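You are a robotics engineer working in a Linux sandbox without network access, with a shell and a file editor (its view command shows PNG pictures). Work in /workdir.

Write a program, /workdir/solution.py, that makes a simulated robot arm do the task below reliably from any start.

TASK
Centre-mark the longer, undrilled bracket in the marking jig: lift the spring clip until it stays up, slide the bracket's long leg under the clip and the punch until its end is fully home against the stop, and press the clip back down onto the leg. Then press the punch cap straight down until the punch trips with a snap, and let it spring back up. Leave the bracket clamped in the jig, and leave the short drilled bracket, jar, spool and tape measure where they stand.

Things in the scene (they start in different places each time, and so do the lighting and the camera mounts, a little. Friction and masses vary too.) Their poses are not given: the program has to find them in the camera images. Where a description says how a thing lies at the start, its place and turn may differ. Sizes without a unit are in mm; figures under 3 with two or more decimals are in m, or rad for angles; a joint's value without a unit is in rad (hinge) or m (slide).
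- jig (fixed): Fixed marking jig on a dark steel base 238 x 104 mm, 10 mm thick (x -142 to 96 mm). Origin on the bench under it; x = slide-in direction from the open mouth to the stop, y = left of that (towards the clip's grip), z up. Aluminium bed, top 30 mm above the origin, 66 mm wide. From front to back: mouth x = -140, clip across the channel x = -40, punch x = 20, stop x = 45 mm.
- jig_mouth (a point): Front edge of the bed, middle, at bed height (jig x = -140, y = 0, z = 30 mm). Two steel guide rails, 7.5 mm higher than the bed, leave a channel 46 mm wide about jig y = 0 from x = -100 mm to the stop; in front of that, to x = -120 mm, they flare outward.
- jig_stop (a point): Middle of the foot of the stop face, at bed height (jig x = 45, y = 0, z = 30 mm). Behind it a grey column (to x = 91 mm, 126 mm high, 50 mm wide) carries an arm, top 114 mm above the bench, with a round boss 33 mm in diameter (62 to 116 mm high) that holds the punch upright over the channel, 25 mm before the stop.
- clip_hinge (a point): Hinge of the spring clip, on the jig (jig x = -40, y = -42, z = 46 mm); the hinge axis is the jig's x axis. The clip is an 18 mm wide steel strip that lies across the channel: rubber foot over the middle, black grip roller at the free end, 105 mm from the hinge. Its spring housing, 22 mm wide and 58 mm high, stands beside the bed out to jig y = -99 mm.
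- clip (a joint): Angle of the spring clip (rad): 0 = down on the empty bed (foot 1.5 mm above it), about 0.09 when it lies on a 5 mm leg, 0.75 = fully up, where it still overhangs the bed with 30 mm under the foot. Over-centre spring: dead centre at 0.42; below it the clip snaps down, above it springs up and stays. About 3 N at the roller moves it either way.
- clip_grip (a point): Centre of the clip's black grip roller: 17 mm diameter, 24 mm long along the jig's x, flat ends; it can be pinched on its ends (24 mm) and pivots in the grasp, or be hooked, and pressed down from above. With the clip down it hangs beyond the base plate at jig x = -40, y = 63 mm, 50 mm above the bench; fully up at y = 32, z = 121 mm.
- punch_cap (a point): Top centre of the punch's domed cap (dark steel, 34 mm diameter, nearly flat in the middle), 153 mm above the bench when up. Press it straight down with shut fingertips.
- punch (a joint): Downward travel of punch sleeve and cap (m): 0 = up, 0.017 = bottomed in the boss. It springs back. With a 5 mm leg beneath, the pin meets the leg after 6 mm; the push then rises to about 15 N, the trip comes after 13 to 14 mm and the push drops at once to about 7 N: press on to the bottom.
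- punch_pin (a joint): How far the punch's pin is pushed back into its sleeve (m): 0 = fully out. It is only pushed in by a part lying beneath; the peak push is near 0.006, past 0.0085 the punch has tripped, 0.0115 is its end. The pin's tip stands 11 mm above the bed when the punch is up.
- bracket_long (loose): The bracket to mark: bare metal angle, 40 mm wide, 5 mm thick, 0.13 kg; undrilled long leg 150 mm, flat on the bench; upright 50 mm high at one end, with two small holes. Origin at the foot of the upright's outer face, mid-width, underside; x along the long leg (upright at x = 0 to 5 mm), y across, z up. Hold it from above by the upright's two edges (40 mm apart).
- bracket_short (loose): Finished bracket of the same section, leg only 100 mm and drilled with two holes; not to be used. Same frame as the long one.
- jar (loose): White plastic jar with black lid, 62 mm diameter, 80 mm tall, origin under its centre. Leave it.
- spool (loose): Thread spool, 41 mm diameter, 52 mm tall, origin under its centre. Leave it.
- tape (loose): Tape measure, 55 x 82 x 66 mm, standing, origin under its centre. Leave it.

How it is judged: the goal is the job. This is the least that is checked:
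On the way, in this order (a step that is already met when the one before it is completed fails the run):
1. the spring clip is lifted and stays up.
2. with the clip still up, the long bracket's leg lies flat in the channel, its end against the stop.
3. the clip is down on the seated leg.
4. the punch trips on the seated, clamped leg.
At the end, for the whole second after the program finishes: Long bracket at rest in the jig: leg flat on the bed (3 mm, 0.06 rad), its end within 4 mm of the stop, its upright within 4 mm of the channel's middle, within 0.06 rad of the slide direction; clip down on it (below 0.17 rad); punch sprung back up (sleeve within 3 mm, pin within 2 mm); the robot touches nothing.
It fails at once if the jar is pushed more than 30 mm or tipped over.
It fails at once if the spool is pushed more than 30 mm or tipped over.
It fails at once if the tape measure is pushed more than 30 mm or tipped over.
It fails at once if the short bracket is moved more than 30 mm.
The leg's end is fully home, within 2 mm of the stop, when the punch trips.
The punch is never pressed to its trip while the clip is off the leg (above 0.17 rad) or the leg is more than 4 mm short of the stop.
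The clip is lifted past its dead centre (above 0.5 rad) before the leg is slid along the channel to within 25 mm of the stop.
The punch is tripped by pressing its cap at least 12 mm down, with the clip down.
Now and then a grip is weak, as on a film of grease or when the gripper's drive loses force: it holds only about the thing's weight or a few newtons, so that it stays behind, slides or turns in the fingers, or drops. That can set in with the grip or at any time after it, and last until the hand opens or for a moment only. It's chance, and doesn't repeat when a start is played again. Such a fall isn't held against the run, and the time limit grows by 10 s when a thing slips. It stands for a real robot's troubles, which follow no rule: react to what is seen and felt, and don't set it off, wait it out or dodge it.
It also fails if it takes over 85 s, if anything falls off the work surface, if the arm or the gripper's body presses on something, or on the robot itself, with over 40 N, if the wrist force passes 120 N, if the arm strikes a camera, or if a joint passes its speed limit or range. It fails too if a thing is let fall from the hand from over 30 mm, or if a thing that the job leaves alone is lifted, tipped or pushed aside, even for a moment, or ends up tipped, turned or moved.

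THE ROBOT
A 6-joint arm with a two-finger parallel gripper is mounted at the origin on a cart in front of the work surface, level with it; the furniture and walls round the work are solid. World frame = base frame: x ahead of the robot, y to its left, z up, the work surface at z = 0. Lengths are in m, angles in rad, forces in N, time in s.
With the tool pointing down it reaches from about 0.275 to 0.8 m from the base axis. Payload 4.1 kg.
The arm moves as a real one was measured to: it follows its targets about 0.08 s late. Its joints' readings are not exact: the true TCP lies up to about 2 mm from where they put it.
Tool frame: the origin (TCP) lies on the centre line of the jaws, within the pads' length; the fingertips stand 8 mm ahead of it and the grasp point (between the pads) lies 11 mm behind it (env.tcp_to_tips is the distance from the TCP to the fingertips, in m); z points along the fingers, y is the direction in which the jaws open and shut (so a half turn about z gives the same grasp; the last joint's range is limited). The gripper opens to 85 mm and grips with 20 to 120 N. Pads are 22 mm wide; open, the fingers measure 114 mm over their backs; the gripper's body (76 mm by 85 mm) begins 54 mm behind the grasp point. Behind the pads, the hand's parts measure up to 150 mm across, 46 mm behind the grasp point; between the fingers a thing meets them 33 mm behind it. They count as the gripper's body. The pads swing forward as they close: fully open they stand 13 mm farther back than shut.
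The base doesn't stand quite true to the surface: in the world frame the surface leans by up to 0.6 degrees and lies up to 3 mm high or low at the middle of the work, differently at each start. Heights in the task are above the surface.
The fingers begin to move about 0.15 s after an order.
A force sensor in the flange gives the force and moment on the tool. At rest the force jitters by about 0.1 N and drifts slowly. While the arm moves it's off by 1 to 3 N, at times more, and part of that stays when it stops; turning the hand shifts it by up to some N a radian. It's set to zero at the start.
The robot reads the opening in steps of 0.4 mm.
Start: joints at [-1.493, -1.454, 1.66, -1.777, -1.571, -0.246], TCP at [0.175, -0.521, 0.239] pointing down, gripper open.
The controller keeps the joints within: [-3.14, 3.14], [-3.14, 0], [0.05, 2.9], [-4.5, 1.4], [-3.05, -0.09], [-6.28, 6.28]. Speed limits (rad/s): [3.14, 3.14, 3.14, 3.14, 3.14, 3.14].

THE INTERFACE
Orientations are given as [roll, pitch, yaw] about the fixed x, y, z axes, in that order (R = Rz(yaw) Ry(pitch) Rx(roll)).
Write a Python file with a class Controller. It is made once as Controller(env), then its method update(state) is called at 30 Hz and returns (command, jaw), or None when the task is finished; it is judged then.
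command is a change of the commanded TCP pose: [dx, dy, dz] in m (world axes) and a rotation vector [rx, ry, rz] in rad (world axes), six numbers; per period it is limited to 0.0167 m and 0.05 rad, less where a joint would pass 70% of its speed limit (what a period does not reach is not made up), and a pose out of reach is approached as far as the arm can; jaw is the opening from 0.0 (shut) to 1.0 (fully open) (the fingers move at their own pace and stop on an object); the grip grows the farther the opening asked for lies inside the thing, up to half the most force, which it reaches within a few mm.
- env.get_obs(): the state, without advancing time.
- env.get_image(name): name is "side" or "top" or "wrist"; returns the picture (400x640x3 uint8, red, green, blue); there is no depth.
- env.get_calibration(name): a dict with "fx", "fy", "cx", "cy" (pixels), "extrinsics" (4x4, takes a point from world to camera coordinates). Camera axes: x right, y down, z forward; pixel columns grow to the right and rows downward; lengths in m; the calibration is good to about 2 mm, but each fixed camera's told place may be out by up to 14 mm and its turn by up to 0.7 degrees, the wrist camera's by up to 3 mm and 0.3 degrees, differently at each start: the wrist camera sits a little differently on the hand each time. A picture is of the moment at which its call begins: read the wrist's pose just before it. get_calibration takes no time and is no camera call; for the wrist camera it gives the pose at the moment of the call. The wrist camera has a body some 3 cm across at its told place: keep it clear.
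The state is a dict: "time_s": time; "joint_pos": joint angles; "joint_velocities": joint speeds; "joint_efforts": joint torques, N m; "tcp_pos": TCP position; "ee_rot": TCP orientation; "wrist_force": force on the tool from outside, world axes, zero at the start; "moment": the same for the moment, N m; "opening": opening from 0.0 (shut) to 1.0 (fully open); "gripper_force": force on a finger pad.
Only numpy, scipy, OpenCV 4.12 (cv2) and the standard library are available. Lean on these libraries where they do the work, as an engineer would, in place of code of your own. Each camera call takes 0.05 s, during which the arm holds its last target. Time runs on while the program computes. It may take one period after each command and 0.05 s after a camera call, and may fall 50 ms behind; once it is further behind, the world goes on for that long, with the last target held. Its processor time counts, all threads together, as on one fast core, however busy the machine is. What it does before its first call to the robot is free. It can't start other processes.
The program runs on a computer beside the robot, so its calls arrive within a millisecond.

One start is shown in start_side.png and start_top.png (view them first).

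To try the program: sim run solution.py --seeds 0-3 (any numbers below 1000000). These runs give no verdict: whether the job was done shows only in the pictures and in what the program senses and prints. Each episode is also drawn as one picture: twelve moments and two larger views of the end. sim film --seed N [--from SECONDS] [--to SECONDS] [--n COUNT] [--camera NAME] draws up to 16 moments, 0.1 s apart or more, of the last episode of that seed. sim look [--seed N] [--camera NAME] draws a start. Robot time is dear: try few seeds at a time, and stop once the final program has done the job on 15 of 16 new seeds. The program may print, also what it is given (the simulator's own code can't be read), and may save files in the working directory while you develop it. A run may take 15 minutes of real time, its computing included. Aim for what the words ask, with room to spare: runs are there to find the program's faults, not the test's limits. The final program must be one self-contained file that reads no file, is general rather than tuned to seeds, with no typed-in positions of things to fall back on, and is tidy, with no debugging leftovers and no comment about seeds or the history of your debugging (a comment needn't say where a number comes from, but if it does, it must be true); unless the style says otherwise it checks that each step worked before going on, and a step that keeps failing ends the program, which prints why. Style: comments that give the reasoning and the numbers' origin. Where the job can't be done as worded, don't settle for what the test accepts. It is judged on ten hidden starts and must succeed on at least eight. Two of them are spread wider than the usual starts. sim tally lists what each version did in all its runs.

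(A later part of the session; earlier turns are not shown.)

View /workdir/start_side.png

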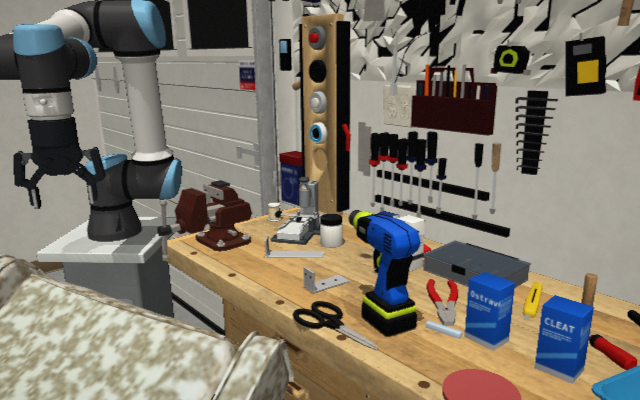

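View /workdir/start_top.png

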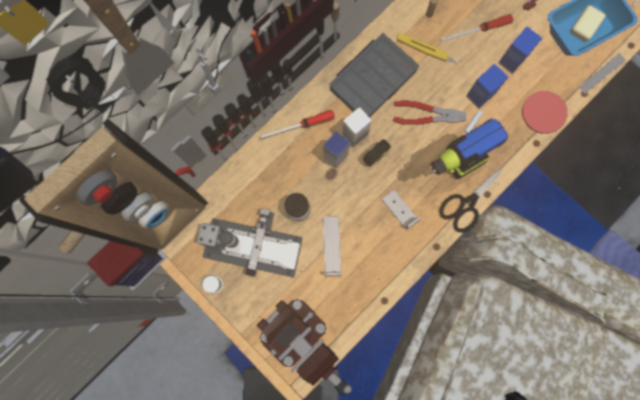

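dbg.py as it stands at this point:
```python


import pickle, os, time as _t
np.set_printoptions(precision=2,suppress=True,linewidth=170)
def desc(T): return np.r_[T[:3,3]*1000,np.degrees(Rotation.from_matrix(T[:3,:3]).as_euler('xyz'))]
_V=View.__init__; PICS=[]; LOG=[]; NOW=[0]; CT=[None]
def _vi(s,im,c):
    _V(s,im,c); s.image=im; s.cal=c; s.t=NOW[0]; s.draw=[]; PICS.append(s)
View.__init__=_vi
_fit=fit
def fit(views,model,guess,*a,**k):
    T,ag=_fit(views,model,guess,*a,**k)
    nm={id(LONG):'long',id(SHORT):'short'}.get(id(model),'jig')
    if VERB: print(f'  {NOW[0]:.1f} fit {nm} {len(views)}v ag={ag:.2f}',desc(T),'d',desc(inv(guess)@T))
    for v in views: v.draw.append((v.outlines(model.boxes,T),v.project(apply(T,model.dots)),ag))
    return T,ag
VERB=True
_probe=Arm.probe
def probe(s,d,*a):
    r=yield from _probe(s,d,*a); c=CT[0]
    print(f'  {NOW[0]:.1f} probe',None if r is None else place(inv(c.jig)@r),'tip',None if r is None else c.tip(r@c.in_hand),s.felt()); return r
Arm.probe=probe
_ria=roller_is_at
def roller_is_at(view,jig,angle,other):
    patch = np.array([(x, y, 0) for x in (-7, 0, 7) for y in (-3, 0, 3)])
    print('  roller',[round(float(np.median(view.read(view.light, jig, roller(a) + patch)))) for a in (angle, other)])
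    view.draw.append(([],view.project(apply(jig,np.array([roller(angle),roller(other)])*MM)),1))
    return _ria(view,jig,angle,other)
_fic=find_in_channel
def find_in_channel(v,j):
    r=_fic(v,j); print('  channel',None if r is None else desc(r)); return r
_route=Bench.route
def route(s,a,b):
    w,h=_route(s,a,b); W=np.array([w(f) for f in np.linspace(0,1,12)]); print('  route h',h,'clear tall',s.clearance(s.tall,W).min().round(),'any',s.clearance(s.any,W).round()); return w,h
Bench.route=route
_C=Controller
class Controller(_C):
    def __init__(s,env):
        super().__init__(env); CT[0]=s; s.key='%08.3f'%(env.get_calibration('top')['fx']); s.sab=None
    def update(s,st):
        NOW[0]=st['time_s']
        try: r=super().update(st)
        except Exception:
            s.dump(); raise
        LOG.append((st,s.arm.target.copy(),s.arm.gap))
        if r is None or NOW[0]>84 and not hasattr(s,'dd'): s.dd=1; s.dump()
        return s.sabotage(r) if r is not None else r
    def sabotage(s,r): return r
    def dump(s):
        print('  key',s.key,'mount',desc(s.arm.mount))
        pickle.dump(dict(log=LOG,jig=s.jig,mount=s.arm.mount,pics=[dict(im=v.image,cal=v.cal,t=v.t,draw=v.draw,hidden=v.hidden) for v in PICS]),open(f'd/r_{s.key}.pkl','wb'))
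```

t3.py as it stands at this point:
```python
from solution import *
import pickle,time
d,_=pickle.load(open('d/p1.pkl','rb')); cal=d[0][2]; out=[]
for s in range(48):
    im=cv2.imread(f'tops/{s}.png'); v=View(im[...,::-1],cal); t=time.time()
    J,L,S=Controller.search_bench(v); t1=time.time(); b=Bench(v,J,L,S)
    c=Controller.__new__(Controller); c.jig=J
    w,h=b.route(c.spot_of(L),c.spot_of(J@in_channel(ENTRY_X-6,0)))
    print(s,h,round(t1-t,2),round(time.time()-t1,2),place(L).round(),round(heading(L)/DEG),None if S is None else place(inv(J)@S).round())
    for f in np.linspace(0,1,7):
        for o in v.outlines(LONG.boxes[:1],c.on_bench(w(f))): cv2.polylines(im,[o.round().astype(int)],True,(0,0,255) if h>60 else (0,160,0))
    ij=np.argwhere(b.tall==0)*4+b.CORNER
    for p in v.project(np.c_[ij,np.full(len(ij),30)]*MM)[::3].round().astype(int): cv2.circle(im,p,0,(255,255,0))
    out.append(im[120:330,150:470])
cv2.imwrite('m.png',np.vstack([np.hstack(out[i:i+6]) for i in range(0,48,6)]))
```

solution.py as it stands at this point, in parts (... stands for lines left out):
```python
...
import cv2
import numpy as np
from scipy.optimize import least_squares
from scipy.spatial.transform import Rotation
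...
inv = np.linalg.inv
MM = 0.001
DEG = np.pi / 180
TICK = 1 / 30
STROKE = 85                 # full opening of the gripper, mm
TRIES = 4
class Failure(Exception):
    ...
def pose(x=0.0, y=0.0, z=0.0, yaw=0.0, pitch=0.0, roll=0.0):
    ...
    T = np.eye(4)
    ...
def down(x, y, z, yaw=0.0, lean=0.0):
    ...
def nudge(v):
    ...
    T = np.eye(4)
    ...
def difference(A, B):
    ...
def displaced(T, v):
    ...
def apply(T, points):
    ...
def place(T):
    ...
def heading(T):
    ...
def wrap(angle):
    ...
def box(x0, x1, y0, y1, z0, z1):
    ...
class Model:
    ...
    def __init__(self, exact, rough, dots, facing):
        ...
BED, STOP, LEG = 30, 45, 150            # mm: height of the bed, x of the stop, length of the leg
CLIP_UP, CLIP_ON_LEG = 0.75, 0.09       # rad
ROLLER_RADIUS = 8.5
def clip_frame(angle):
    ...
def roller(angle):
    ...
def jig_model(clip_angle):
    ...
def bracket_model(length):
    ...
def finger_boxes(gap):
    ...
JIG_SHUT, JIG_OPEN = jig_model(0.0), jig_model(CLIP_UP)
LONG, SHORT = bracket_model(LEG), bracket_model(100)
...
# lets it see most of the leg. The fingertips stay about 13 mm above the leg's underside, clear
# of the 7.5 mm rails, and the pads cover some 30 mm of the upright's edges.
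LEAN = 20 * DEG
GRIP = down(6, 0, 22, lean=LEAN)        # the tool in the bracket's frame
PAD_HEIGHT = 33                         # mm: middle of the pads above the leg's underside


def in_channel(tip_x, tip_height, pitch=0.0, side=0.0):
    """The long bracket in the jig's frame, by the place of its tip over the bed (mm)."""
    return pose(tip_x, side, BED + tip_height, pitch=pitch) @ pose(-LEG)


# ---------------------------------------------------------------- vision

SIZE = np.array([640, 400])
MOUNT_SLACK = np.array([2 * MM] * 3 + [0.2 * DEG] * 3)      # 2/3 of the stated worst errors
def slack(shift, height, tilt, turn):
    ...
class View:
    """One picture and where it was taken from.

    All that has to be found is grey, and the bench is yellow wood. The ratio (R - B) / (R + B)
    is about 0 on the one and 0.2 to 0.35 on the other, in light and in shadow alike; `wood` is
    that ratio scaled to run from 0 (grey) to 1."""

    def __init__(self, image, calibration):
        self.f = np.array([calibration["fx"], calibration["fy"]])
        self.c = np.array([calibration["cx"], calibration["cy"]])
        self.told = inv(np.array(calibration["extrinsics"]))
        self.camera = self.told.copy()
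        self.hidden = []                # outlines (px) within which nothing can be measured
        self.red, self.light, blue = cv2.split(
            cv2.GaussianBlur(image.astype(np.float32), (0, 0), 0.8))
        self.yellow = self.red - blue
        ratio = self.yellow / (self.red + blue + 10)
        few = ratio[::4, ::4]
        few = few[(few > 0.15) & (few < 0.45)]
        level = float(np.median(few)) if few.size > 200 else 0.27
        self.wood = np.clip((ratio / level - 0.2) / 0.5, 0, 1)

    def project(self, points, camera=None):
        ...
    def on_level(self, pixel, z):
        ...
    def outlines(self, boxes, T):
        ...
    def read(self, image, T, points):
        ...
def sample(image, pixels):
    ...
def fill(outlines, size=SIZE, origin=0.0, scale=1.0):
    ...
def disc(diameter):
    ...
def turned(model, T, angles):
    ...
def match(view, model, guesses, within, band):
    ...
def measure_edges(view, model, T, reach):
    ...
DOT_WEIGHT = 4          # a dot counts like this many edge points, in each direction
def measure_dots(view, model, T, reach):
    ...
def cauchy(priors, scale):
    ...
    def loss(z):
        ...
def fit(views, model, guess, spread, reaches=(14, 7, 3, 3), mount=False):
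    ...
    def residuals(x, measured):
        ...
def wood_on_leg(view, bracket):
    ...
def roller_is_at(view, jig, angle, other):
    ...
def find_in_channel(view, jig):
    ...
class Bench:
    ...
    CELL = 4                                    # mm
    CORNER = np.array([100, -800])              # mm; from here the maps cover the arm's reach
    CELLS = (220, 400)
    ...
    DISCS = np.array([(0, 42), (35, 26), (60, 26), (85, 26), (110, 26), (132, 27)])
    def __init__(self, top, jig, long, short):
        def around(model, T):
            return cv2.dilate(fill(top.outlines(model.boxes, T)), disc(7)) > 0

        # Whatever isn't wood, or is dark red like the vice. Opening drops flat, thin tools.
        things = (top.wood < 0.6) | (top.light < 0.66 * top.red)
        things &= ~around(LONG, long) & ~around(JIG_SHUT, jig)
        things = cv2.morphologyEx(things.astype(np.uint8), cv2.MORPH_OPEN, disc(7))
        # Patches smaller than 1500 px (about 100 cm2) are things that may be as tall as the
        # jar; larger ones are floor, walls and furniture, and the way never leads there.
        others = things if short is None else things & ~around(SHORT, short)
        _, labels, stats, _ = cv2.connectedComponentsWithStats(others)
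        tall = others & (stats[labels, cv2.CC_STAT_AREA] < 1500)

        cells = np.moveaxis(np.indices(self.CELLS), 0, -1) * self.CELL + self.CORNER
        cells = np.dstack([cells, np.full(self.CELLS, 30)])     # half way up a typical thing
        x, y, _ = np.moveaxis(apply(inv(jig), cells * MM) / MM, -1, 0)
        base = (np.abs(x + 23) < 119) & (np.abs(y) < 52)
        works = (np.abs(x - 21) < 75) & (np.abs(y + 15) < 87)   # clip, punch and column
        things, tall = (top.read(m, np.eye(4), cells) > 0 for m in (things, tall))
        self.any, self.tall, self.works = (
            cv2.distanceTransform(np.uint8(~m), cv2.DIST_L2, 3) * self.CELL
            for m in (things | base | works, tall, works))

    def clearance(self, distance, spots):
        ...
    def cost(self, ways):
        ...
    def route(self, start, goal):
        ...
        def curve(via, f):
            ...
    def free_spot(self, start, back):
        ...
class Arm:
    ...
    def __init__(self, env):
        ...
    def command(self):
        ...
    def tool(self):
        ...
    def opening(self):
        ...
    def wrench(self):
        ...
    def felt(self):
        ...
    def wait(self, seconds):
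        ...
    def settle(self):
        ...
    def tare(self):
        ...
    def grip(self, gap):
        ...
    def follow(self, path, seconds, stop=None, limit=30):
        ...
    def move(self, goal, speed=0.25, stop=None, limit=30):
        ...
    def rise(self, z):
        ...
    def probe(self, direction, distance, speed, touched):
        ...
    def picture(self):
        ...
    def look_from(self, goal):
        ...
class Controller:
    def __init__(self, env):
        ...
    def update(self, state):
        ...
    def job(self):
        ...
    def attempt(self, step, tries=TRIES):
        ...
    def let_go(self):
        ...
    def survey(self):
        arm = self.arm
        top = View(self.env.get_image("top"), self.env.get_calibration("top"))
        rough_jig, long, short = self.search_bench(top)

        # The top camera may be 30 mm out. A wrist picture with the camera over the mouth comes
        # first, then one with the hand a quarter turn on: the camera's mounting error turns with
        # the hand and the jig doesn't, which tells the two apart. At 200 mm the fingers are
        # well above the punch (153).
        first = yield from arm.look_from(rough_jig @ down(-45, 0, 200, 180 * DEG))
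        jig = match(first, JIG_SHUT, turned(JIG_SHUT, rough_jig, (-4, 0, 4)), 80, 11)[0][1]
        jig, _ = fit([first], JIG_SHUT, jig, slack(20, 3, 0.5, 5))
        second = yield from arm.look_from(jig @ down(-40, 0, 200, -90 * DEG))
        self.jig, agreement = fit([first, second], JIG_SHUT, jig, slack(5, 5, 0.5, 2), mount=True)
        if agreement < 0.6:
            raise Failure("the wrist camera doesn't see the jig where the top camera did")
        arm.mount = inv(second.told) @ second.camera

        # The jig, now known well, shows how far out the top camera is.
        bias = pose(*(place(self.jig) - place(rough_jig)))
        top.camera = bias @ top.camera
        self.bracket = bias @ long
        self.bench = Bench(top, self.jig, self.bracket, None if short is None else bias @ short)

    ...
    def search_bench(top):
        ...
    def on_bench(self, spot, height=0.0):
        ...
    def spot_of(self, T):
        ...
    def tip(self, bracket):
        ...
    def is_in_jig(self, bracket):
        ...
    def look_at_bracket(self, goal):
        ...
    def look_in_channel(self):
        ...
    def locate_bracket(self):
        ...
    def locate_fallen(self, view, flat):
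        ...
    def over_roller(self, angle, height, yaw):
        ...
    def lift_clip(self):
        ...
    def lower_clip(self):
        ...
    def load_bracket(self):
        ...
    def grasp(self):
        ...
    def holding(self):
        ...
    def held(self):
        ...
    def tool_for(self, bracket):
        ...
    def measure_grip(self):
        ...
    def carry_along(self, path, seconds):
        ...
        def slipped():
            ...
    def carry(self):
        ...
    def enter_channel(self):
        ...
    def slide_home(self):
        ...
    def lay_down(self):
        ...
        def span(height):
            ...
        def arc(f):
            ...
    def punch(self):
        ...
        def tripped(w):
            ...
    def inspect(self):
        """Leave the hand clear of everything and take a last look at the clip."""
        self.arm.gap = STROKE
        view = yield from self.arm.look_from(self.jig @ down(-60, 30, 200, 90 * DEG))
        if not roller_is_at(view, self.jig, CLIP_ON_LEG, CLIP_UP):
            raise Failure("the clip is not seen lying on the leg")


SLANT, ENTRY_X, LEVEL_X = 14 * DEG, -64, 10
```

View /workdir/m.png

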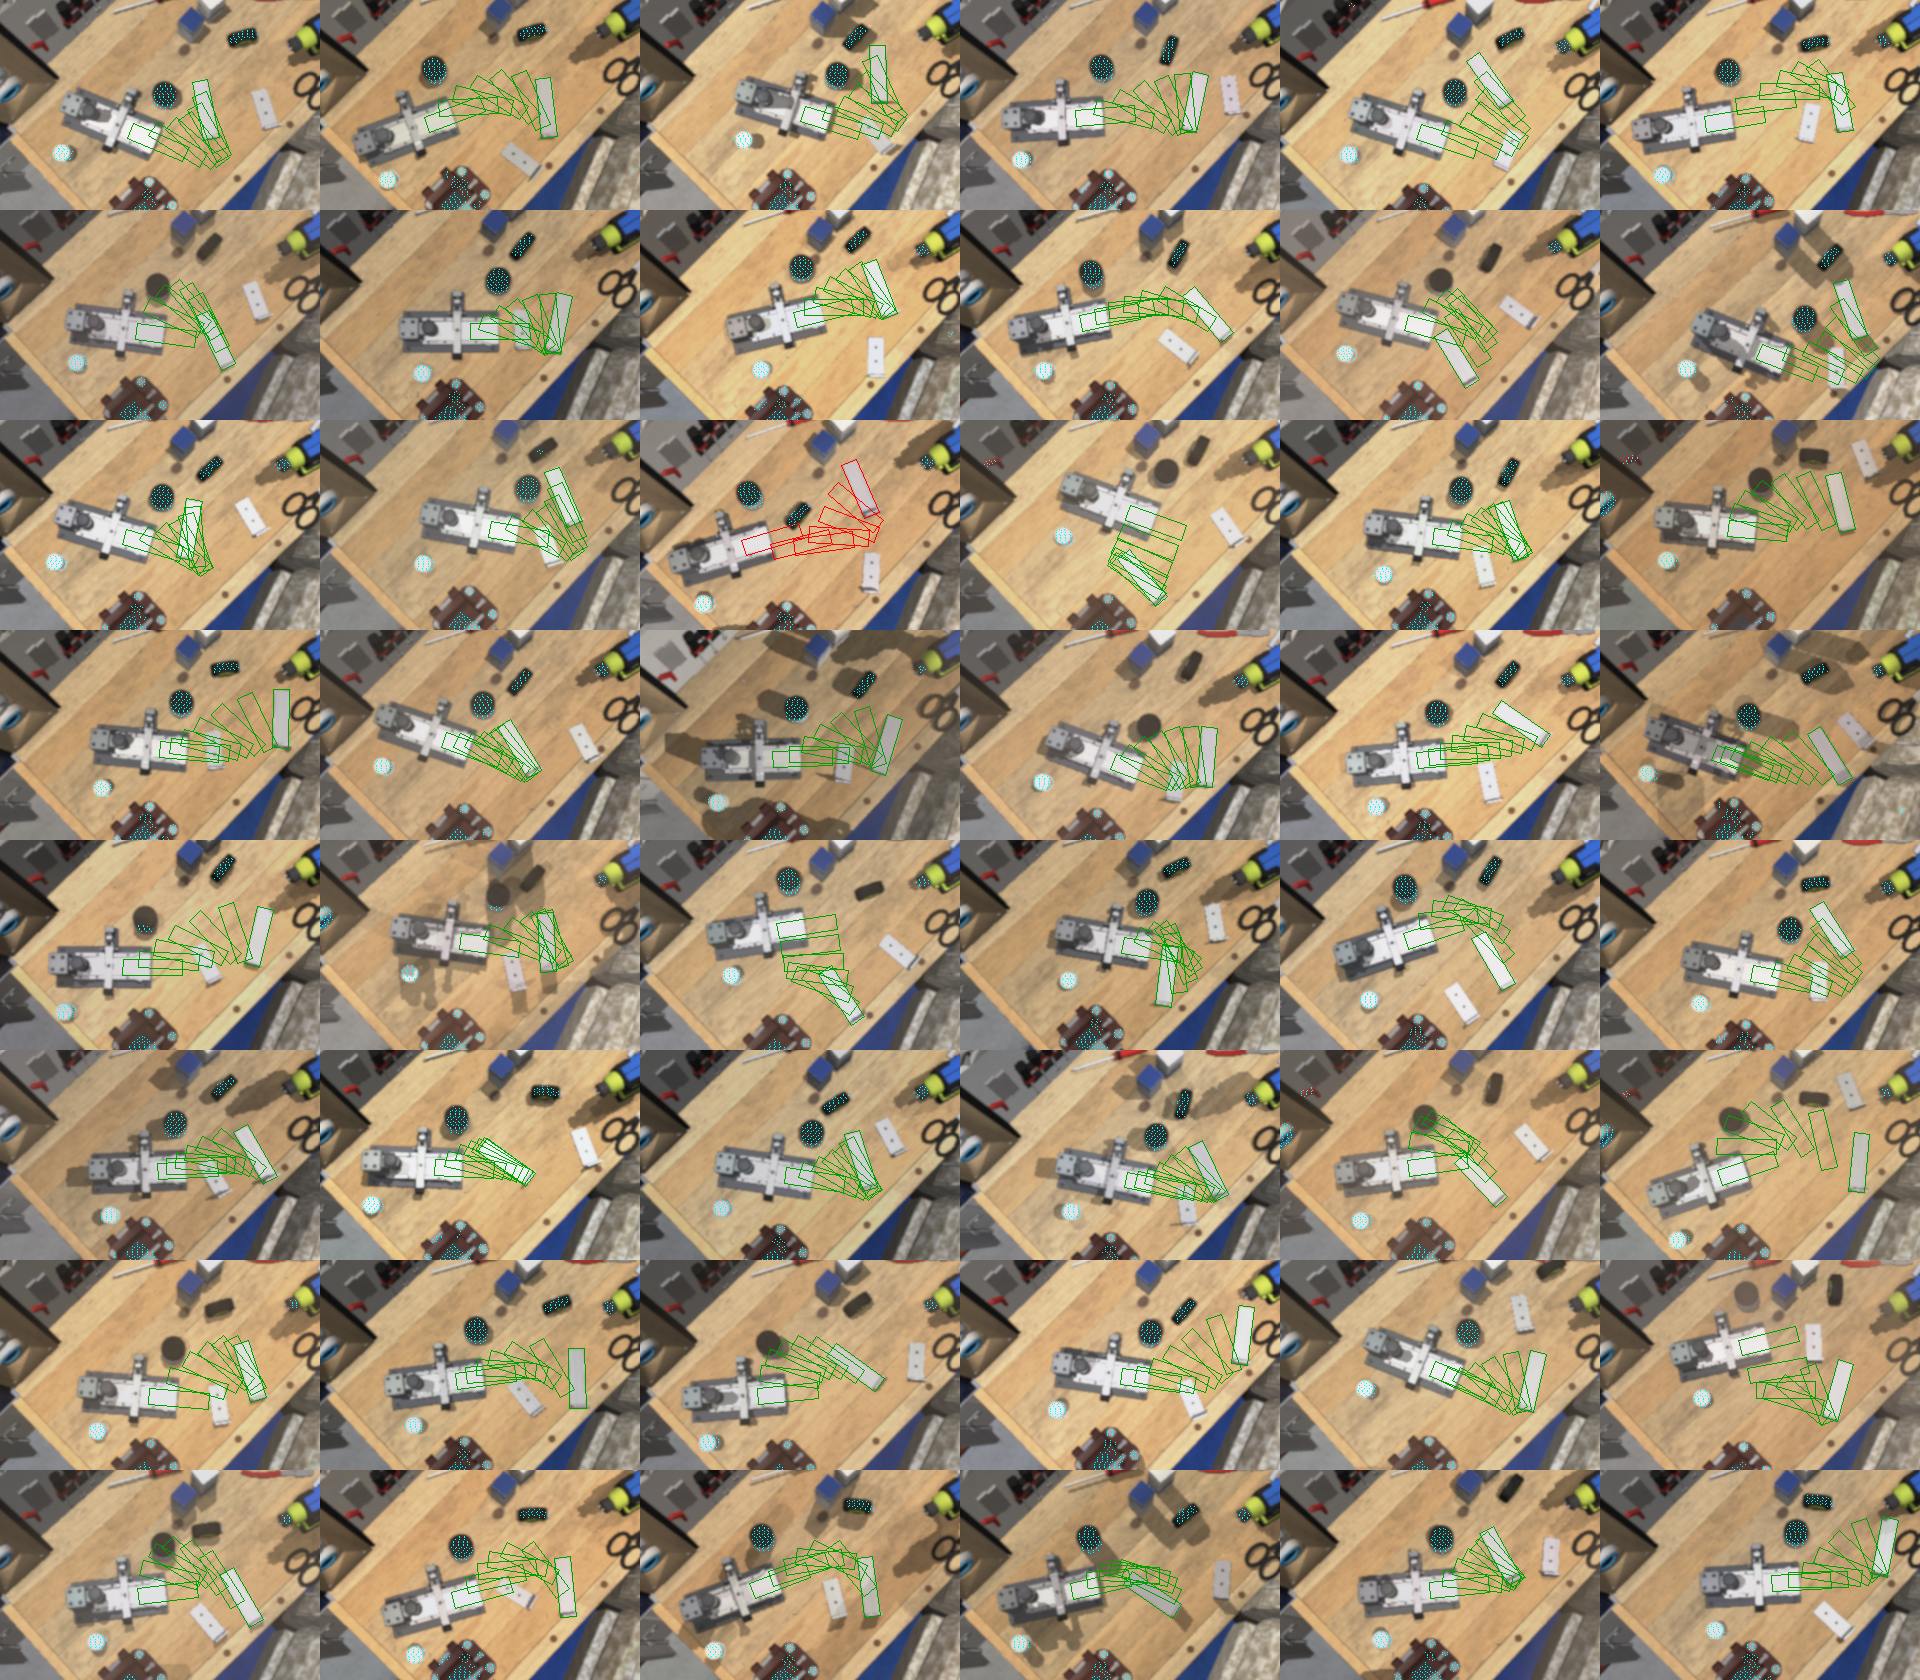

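```bash
cd /workdir; python3 - <<'E'
import cv2,numpy as np
for s,p in ((0,(315,214)),(6,(307,196)),(17,(310,181)),(20,(305,197)),(25,(328,175)),(34,(334,187)),(35,(321,190)),(41,(296,156))):
    im=cv2.GaussianBlur(cv2.imread(f'tops/{s}.png')[...,::-1].astype(np.float32),(0,0),.8)
    b=cv2.blur(im,(9,9)); w=b[140:215,270:345].sum(2); j=np.unravel_index(w.argmin(),w.shape)
    print(s,'lid',b[140+j[0],270+j[1]].round(),'p0.5',np.percentile(im[::2,::2],.5,axis=(0,1)).round(),'local',np.percentile(im[100:330,150:500],.5,axis=(0,1)).round(),'wood',np.median(im[150:290,280:420],axis=(0,1)).round())
E
```

```text
0 lid [47. 45. 43.] p0.5 [19. 19. 19.] local [25. 23. 23.] wood [198. 166. 124.]
6 lid [73. 64. 57.] p0.5 [16. 15. 16.] local [39. 35. 31.] wood [193. 161. 123.]
17 lid [68. 58. 48.] p0.5 [31. 26. 24.] local [43. 37. 31.] wood [190. 152. 108.]
20 lid [40. 39. 37.] p0.5 [23. 23. 23.] local [30. 27. 26.] wood [163. 137. 103.]
25 lid [72. 64. 56.] p0.5 [29. 27. 26.] local [50. 44. 38.] wood [199. 166. 123.]
34 lid [84. 73. 61.] p0.5 [40. 35. 32.] local [53. 46. 39.] wood [213. 173. 126.]
35 lid [84. 73. 61.] p0.5 [38. 35. 31.] local [52. 46. 39.] wood [206. 172. 127.]
41 lid [108.  94.  81.] p0.5 [22. 20. 21.] local [40. 36. 33.] wood [199. 164. 124.]
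```

```bash
cd /workdir; python3 - <<'E'
s=open('solution.py').read()
s=s.replace('''    def __init__(self, image, calibration):
''','''    def __init__(self, image, calibration, glare=0.0):
''')
s=s.replace('''        self.red, self.light, blue = cv2.split(
            cv2.GaussianBlur(image.astype(np.float32), (0, 0), 0.8))
''','''        image = cv2.GaussianBlur(image.astype(np.float32), (0, 0), 0.8)
        if glare:
            image = np.maximum(image - glare * cv2.blur(image, (61, 61)), 0)
        self.red, self.light, blue = cv2.split(image)
''')
s=s.replace('''        top = View(self.env.get_image("top"), self.env.get_calibration("top"))
''','''        # Glare in the top camera can spread enough of the bench's colour over a black thing to
        # make it pass for wood. Taking off a share of the surroundings undoes that.
        top = View(self.env.get_image("top"), self.env.get_calibration("top"), glare=0.25)
''')
s=s.replace("things = (top.wood < 0.6) |","things = (top.wood < 0.8) |")
open('solution.py','w').write(s)
s=open('dbg.py').read().replace("def _vi(s,im,c):\n    _V(s,im,c);","def _vi(s,im,c,**k):\n    _V(s,im,c,**k);");open('dbg.py','w').write(s)
E
sed -i 's/v=View(im\[...,::-1\],cal)/v=View(im[...,::-1],cal,.25)/' t3.py; python3 t3.py | awk '{printf "%s | ", $0} NR%3==0{print ""}'
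```

View /workdir/m.png

```text
0 60 0.4 0.02 [ 523. -222.    0.] 10 [-392. -142.    0.] | 1 60 0.41 0.02 [ 527. -269.    0.] 6 [-235.  124.    0.] | 2 60 0.41 0.02 [ 613. -295.   -0.] 1 [-301.   27.    0.] | 
3 60 0.41 0.02 [ 542. -267.    0.] -13 [-468.   19.    0.] | 4 60 0.38 0.02 [ 609. -264.    0.] 34 [-288.   24.    0.] | 5 60 0.38 0.02 [ 542. -308.   -0.] 9 [-309.   87.    0.] | 
6 60 0.38 0.02 [ 477. -265.    0.] 25 [-383.  -71.    0.] | 7 60 0.4 0.02 [ 515. -276.    0.] -13 [-204.   45.    0.] | 8 60 0.43 0.02 [ 605. -323.   -0.] 20 [-231.  188.    0.] | 
9 60 0.43 0.02 [ 552. -364.    0.] 40 [-330.  146.    0.] | 10 60 0.42 0.02 [ 436. -175.    0.] 32 [-384.  -79.   -0.] | 11 60 0.42 0.02 [ 551. -346.    0.] 18 [-282.   12.    0.] | 
12 60 0.43 0.02 [ 524. -155.   -0.] -10 [-399. -104.   -0.] | 13 60 0.44 0.02 [ 611. -334.    0.] 21 [-244.   61.    0.] | 14 94 0.43 0.02 [ 632. -277.    0.] 22 [-341.  199.    0.] | 
15 60 0.43 0.02 [ 534. -103.    0.] -141 [-360.  -24.    0.] | 16 60 0.42 0.02 [ 522. -297.    0.] 18 [-221.  106.    0.] | 17 60 0.41 0.02 [ 592. -315.    0.] 12 [-425. -165.    0.] | 
18 60 0.41 0.02 [ 575. -398.   -0.] -3 [-215.   39.    0.] | 19 60 0.4 0.02 [ 510. -230.   -0.] 31 [-444.  -74.   -0.] | 20 60 0.39 0.02 [ 513. -289.    0.] -18 [-241.   64.    0.] | 
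21 60 0.4 0.02 [ 478. -306.   -0.] -6 [-244.   40.    0.] | 22 60 0.4 0.02 [ 592. -361.    0.] 54 [-248.  122.    0.] | 23 60 0.43 0.02 [ 491. -307.    0.] 31 [-430. -146.    0.] | 
24 60 0.43 0.02 [ 558. -326.    0.] -15 [-302.   36.    0.] | 25 60 0.44 0.02 [ 541. -265.   -0.] 2 [-230.  104.    0.] | 26 60 0.42 0.02 [ 419. -238.    0.] 33 [-330.   63.    0.] | 
27 60 0.44 0.02 [ 456. -201.    0.] -8 [-307.  -48.    0.] | 28 60 0.42 0.02 [ 633. -193.    0.] -151 [-168.  242.    0.] | 29 60 0.45 0.02 [ 583. -316.    0.] 31 [-246.   37.    0.] | 
30 60 0.42 0.03 [ 545. -371.    0.] 29 [-233.   69.    0.] | 31 60 0.45 0.02 [ 546. -221.    0.] 54 [-469.  -19.    0.] | 32 60 0.43 0.02 [ 522. -270.    0.] 17 [-346.  -94.    0.] | 
33 60 0.44 0.02 [ 500. -348.    0.] 24 [-248.   81.    0.] | 34 60 0.41 0.02 [ 491. -247.    0.] 43 [-417.   22.    0.] | 35 60 0.4 0.02 [ 515. -335.   -0.] -7 [-458.  -54.    0.] | 
36 60 0.42 0.02 [ 520. -341.    0.] 16 [-256.   58.    0.] | 37 60 0.43 0.02 [ 499. -339.   -0.] 0 [-263.  106.    0.] | 38 60 0.43 0.02 [ 647. -174.    0.] -127 [-468.    0.    0.] | 
39 60 0.43 0.02 [ 610. -396.   -0.] -9 [-277.   76.    0.] | 40 60 0.43 0.02 [ 494. -308.    0.] -14 [-256. -173.    0.] | 41 60 0.41 0.02 [ 473. -268.    0.] -17 [-242.   82.    0.] | 
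42 60 0.41 0.02 [ 486. -335.    0.] 29 [-262.  129.    0.] | 43 60 0.43 0.02 [ 503. -316.    0.] 5 [-261.   62.    0.] | 44 60 0.43 0.02 [ 504. -276.    0.] 6 [-251.  141.    0.] | 
45 60 0.43 0.02 [ 601. -115.    0.] -125 [-432.  102.    0.] | 46 60 0.4 0.02 [ 592. -281.    0.] 27 [-376.   -5.    0.] | 47 60 0.39 0.02 [ 608. -396.    0.] -13 [-253.  138.    0.] |
```

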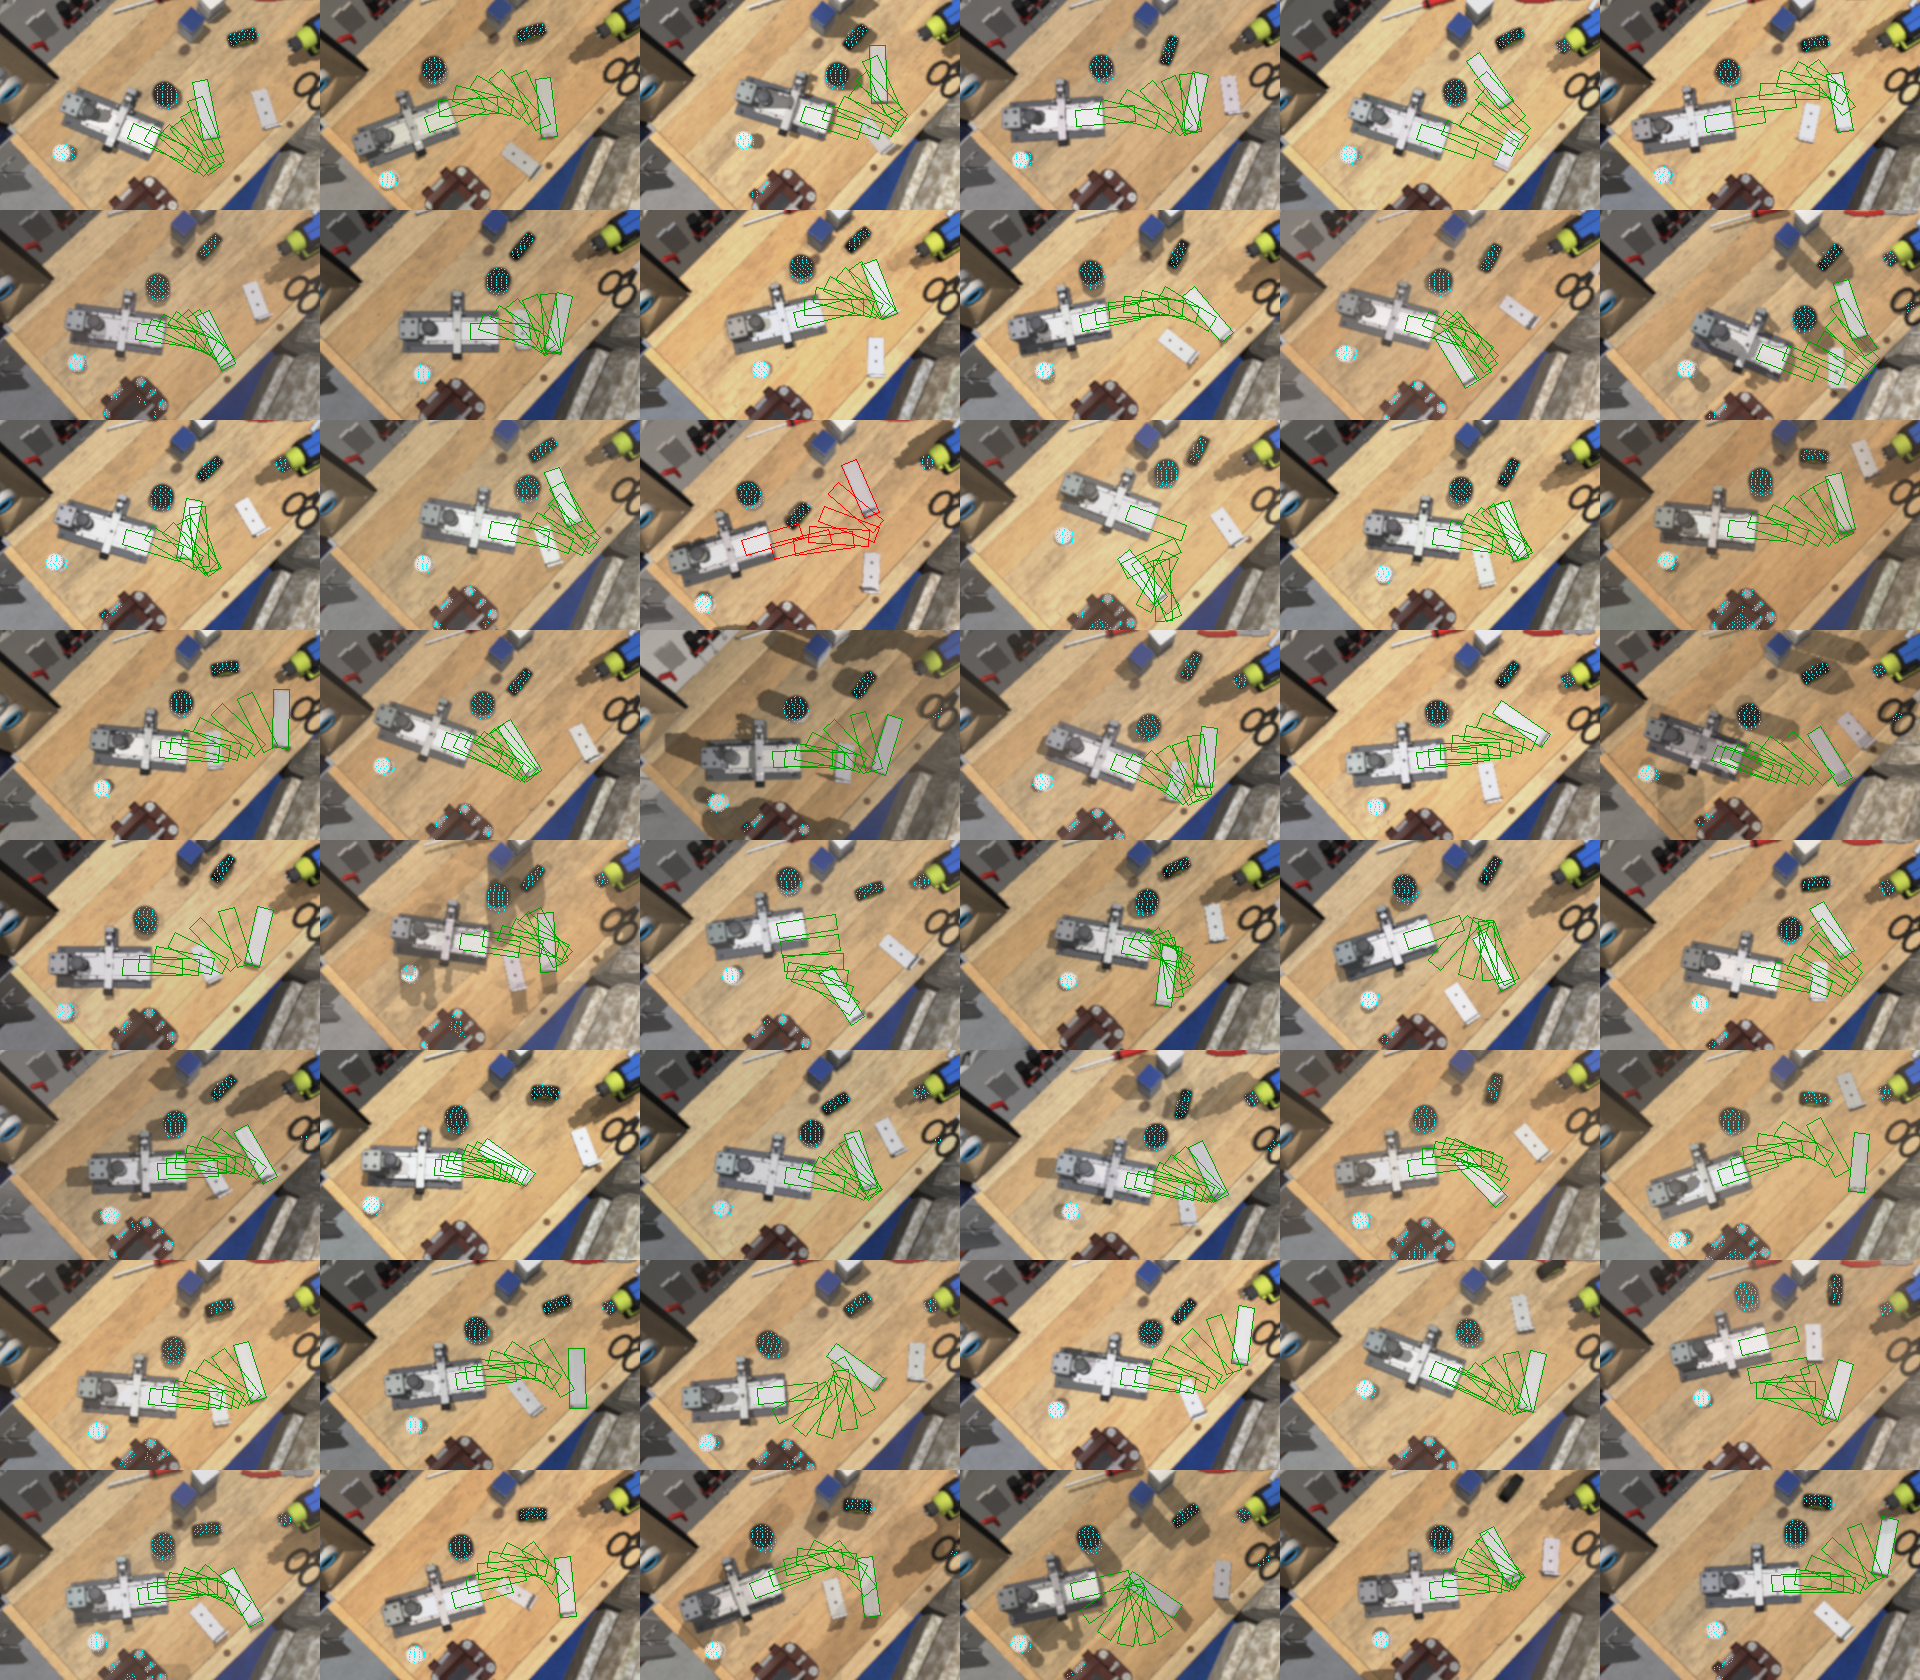

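```bash
cd /workdir; python3 - <<'E'
s=open('solution.py').read()
s=s.replace('''        # Patches smaller than 1500 px (about 100 cm2) are things that may be as tall as the
        # jar; larger ones are floor, walls and furniture, and the way never leads there.
        others = things if short is None else things & ~around(SHORT, short)
        _, labels, stats, _ = cv2.connectedComponentsWithStats(others)
        tall = others & (stats[labels, cv2.CC_STAT_AREA] < 1500)
''','''        # What is black (the jar's lid, the tape) or makes a patch of under 1500 px (100 cm2) is
        # taken to be as tall as the jar. The rest is the short bracket, or lies off the bench.
        others = things if short is None else things & ~around(SHORT, short)
        _, labels, stats, _ = cv2.connectedComponentsWithStats(others)
        black = top.light < 0.35 * np.median(top.light[top.wood == 1])
        tall = others & (stats[labels, cv2.CC_STAT_AREA] < 1500) | things & black
''')
s=s.replace('''        self.bracket = bias @ long
''','''        # It can't tell the bracket's ends apart; the first look is taken from the nearer one.
        self.bracket = min(turned(LONG, bias @ long, (0, 180)), key=lambda T: np.hypot(*T[:2, 3]))
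''')
s=s.replace('''

SLANT, ENTRY_X, LEVEL_X = 14 * DEG, -64, 10
''','')
s=s.replace('''

def in_channel(''','''
# The short bracket's upright (50 mm) may stand right before the mouth, higher than the bed. So
# the leg goes in slanting: its tip dips between the rails just short of the clip (x = -52) and
# slides on until the heel is over the bed, short of the pin (x = 20); there it is levelled.
# At 14 degrees its underside is over 55 mm high from 20 mm outside the mouth on, and its top
# passes the clip at 52 mm, where 60 are free.
SLANT, ENTRY_X, LEVEL_X = 14 * DEG, -64, 10


def in_channel(''')
open('solution.py','w').write(s)
E
python3 t3.py | awk '$2>60'; cat solution.py dbg.py > dev.py; sim run dev.py --seeds 0
```

```text
2 94 0.41 0.02 [ 613. -295.   -0.] 1 [-301.   27.    0.]
6 94 0.41 0.02 [ 477. -265.    0.] 25 [-383.  -71.    0.]
7 94 0.41 0.02 [ 515. -276.    0.] -13 [-204.   45.    0.]
11 94 0.42 0.02 [ 551. -346.    0.] 18 [-282.   12.    0.]
13 94 0.42 0.02 [ 611. -334.    0.] 21 [-244.   61.    0.]
14 94 0.41 0.02 [ 632. -277.    0.] 22 [-341.  199.    0.]
18 94 0.41 0.02 [ 575. -398.   -0.] -3 [-215.   39.    0.]
21 94 0.41 0.02 [ 478. -306.   -0.] -6 [-244.   40.    0.]
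23 94 0.41 0.02 [ 491. -307.    0.] 31 [-430. -146.    0.]
26 94 0.4 0.02 [ 419. -238.    0.] 33 [-330.   63.    0.]
30 94 0.41 0.02 [ 545. -371.    0.] 29 [-233.   69.    0.]
33 94 0.38 0.02 [ 500. -348.    0.] 24 [-248.   81.    0.]
35 94 0.41 0.02 [ 515. -335.   -0.] -7 [-458.  -54.    0.]
37 94 0.41 0.02 [ 499. -339.   -0.] 0 [-263.  106.    0.]
39 94 0.41 0.02 [ 610. -396.   -0.] -9 [-277.   76.    0.]
42 94 0.45 0.02 [ 486. -335.    0.] 29 [-262.  129.    0.]
43 94 0.43 0.02 [ 503. -316.    0.] 5 [-261.   62.    0.]
47 94 0.38 0.02 [ 608. -396.    0.] -13 [-253.  138.    0.]
seed 0: ran (20.63 s, 0.37 s of it while the program computed)
  peaks (forces smoothed over 0.04 s; joint_speed as a share of its limit): {'wrist_N': 13.78, 'joint_speed': 0.42}
  printed:
      0.0 fit jig 1v ag=1.00 [569.91  44.17   0.    -0.    -0.    67.17] d [-5.49 -0.28  0.   -0.   -0.    1.17]
      0.0 fit long 1v ag=1.00 [ 523.43 -222.41    0.      0.     -0.     10.45] d [ 0.62  1.79  0.    0.   -0.   -1.55]
      0.0 fit short 1v ag=1.00 [ 548.88 -372.42    0.     -0.     -0.     16.17] d [ 0.43  3.58  0.   -0.   -0.   -1.83]
      3.1 fit jig 1v ag=0.96 [563.07  46.11   4.36  -0.12  -0.32  67.5 ] d [ 0.81 -0.92  4.36 -0.12 -0.32  0.33]
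      5.1 fit jig 2v ag=0.97 [562.49  44.02   4.37   0.    -0.16  67.52] d [-2.15 -0.27  0.02  0.12  0.16  0.02]
      roller [16, 17]
    10.1 s, lift_clip: the clip did not stay up.
    12.4 s, lift_clip: the roller is not between the fingers.
    15.3 s, lift_clip: the roller is not between the fingers.
    18.1 s, lift_clip: the roller is not between the fingers.
    Giving up: lift_clip failed 4 time(s).
      key 0561.905 mount [-0.08 -1.05 -0.35  0.18 -0.04 -0.01]
seed 0 drawn, picture: /workdir/pics/film_3_0.png
1 run
```

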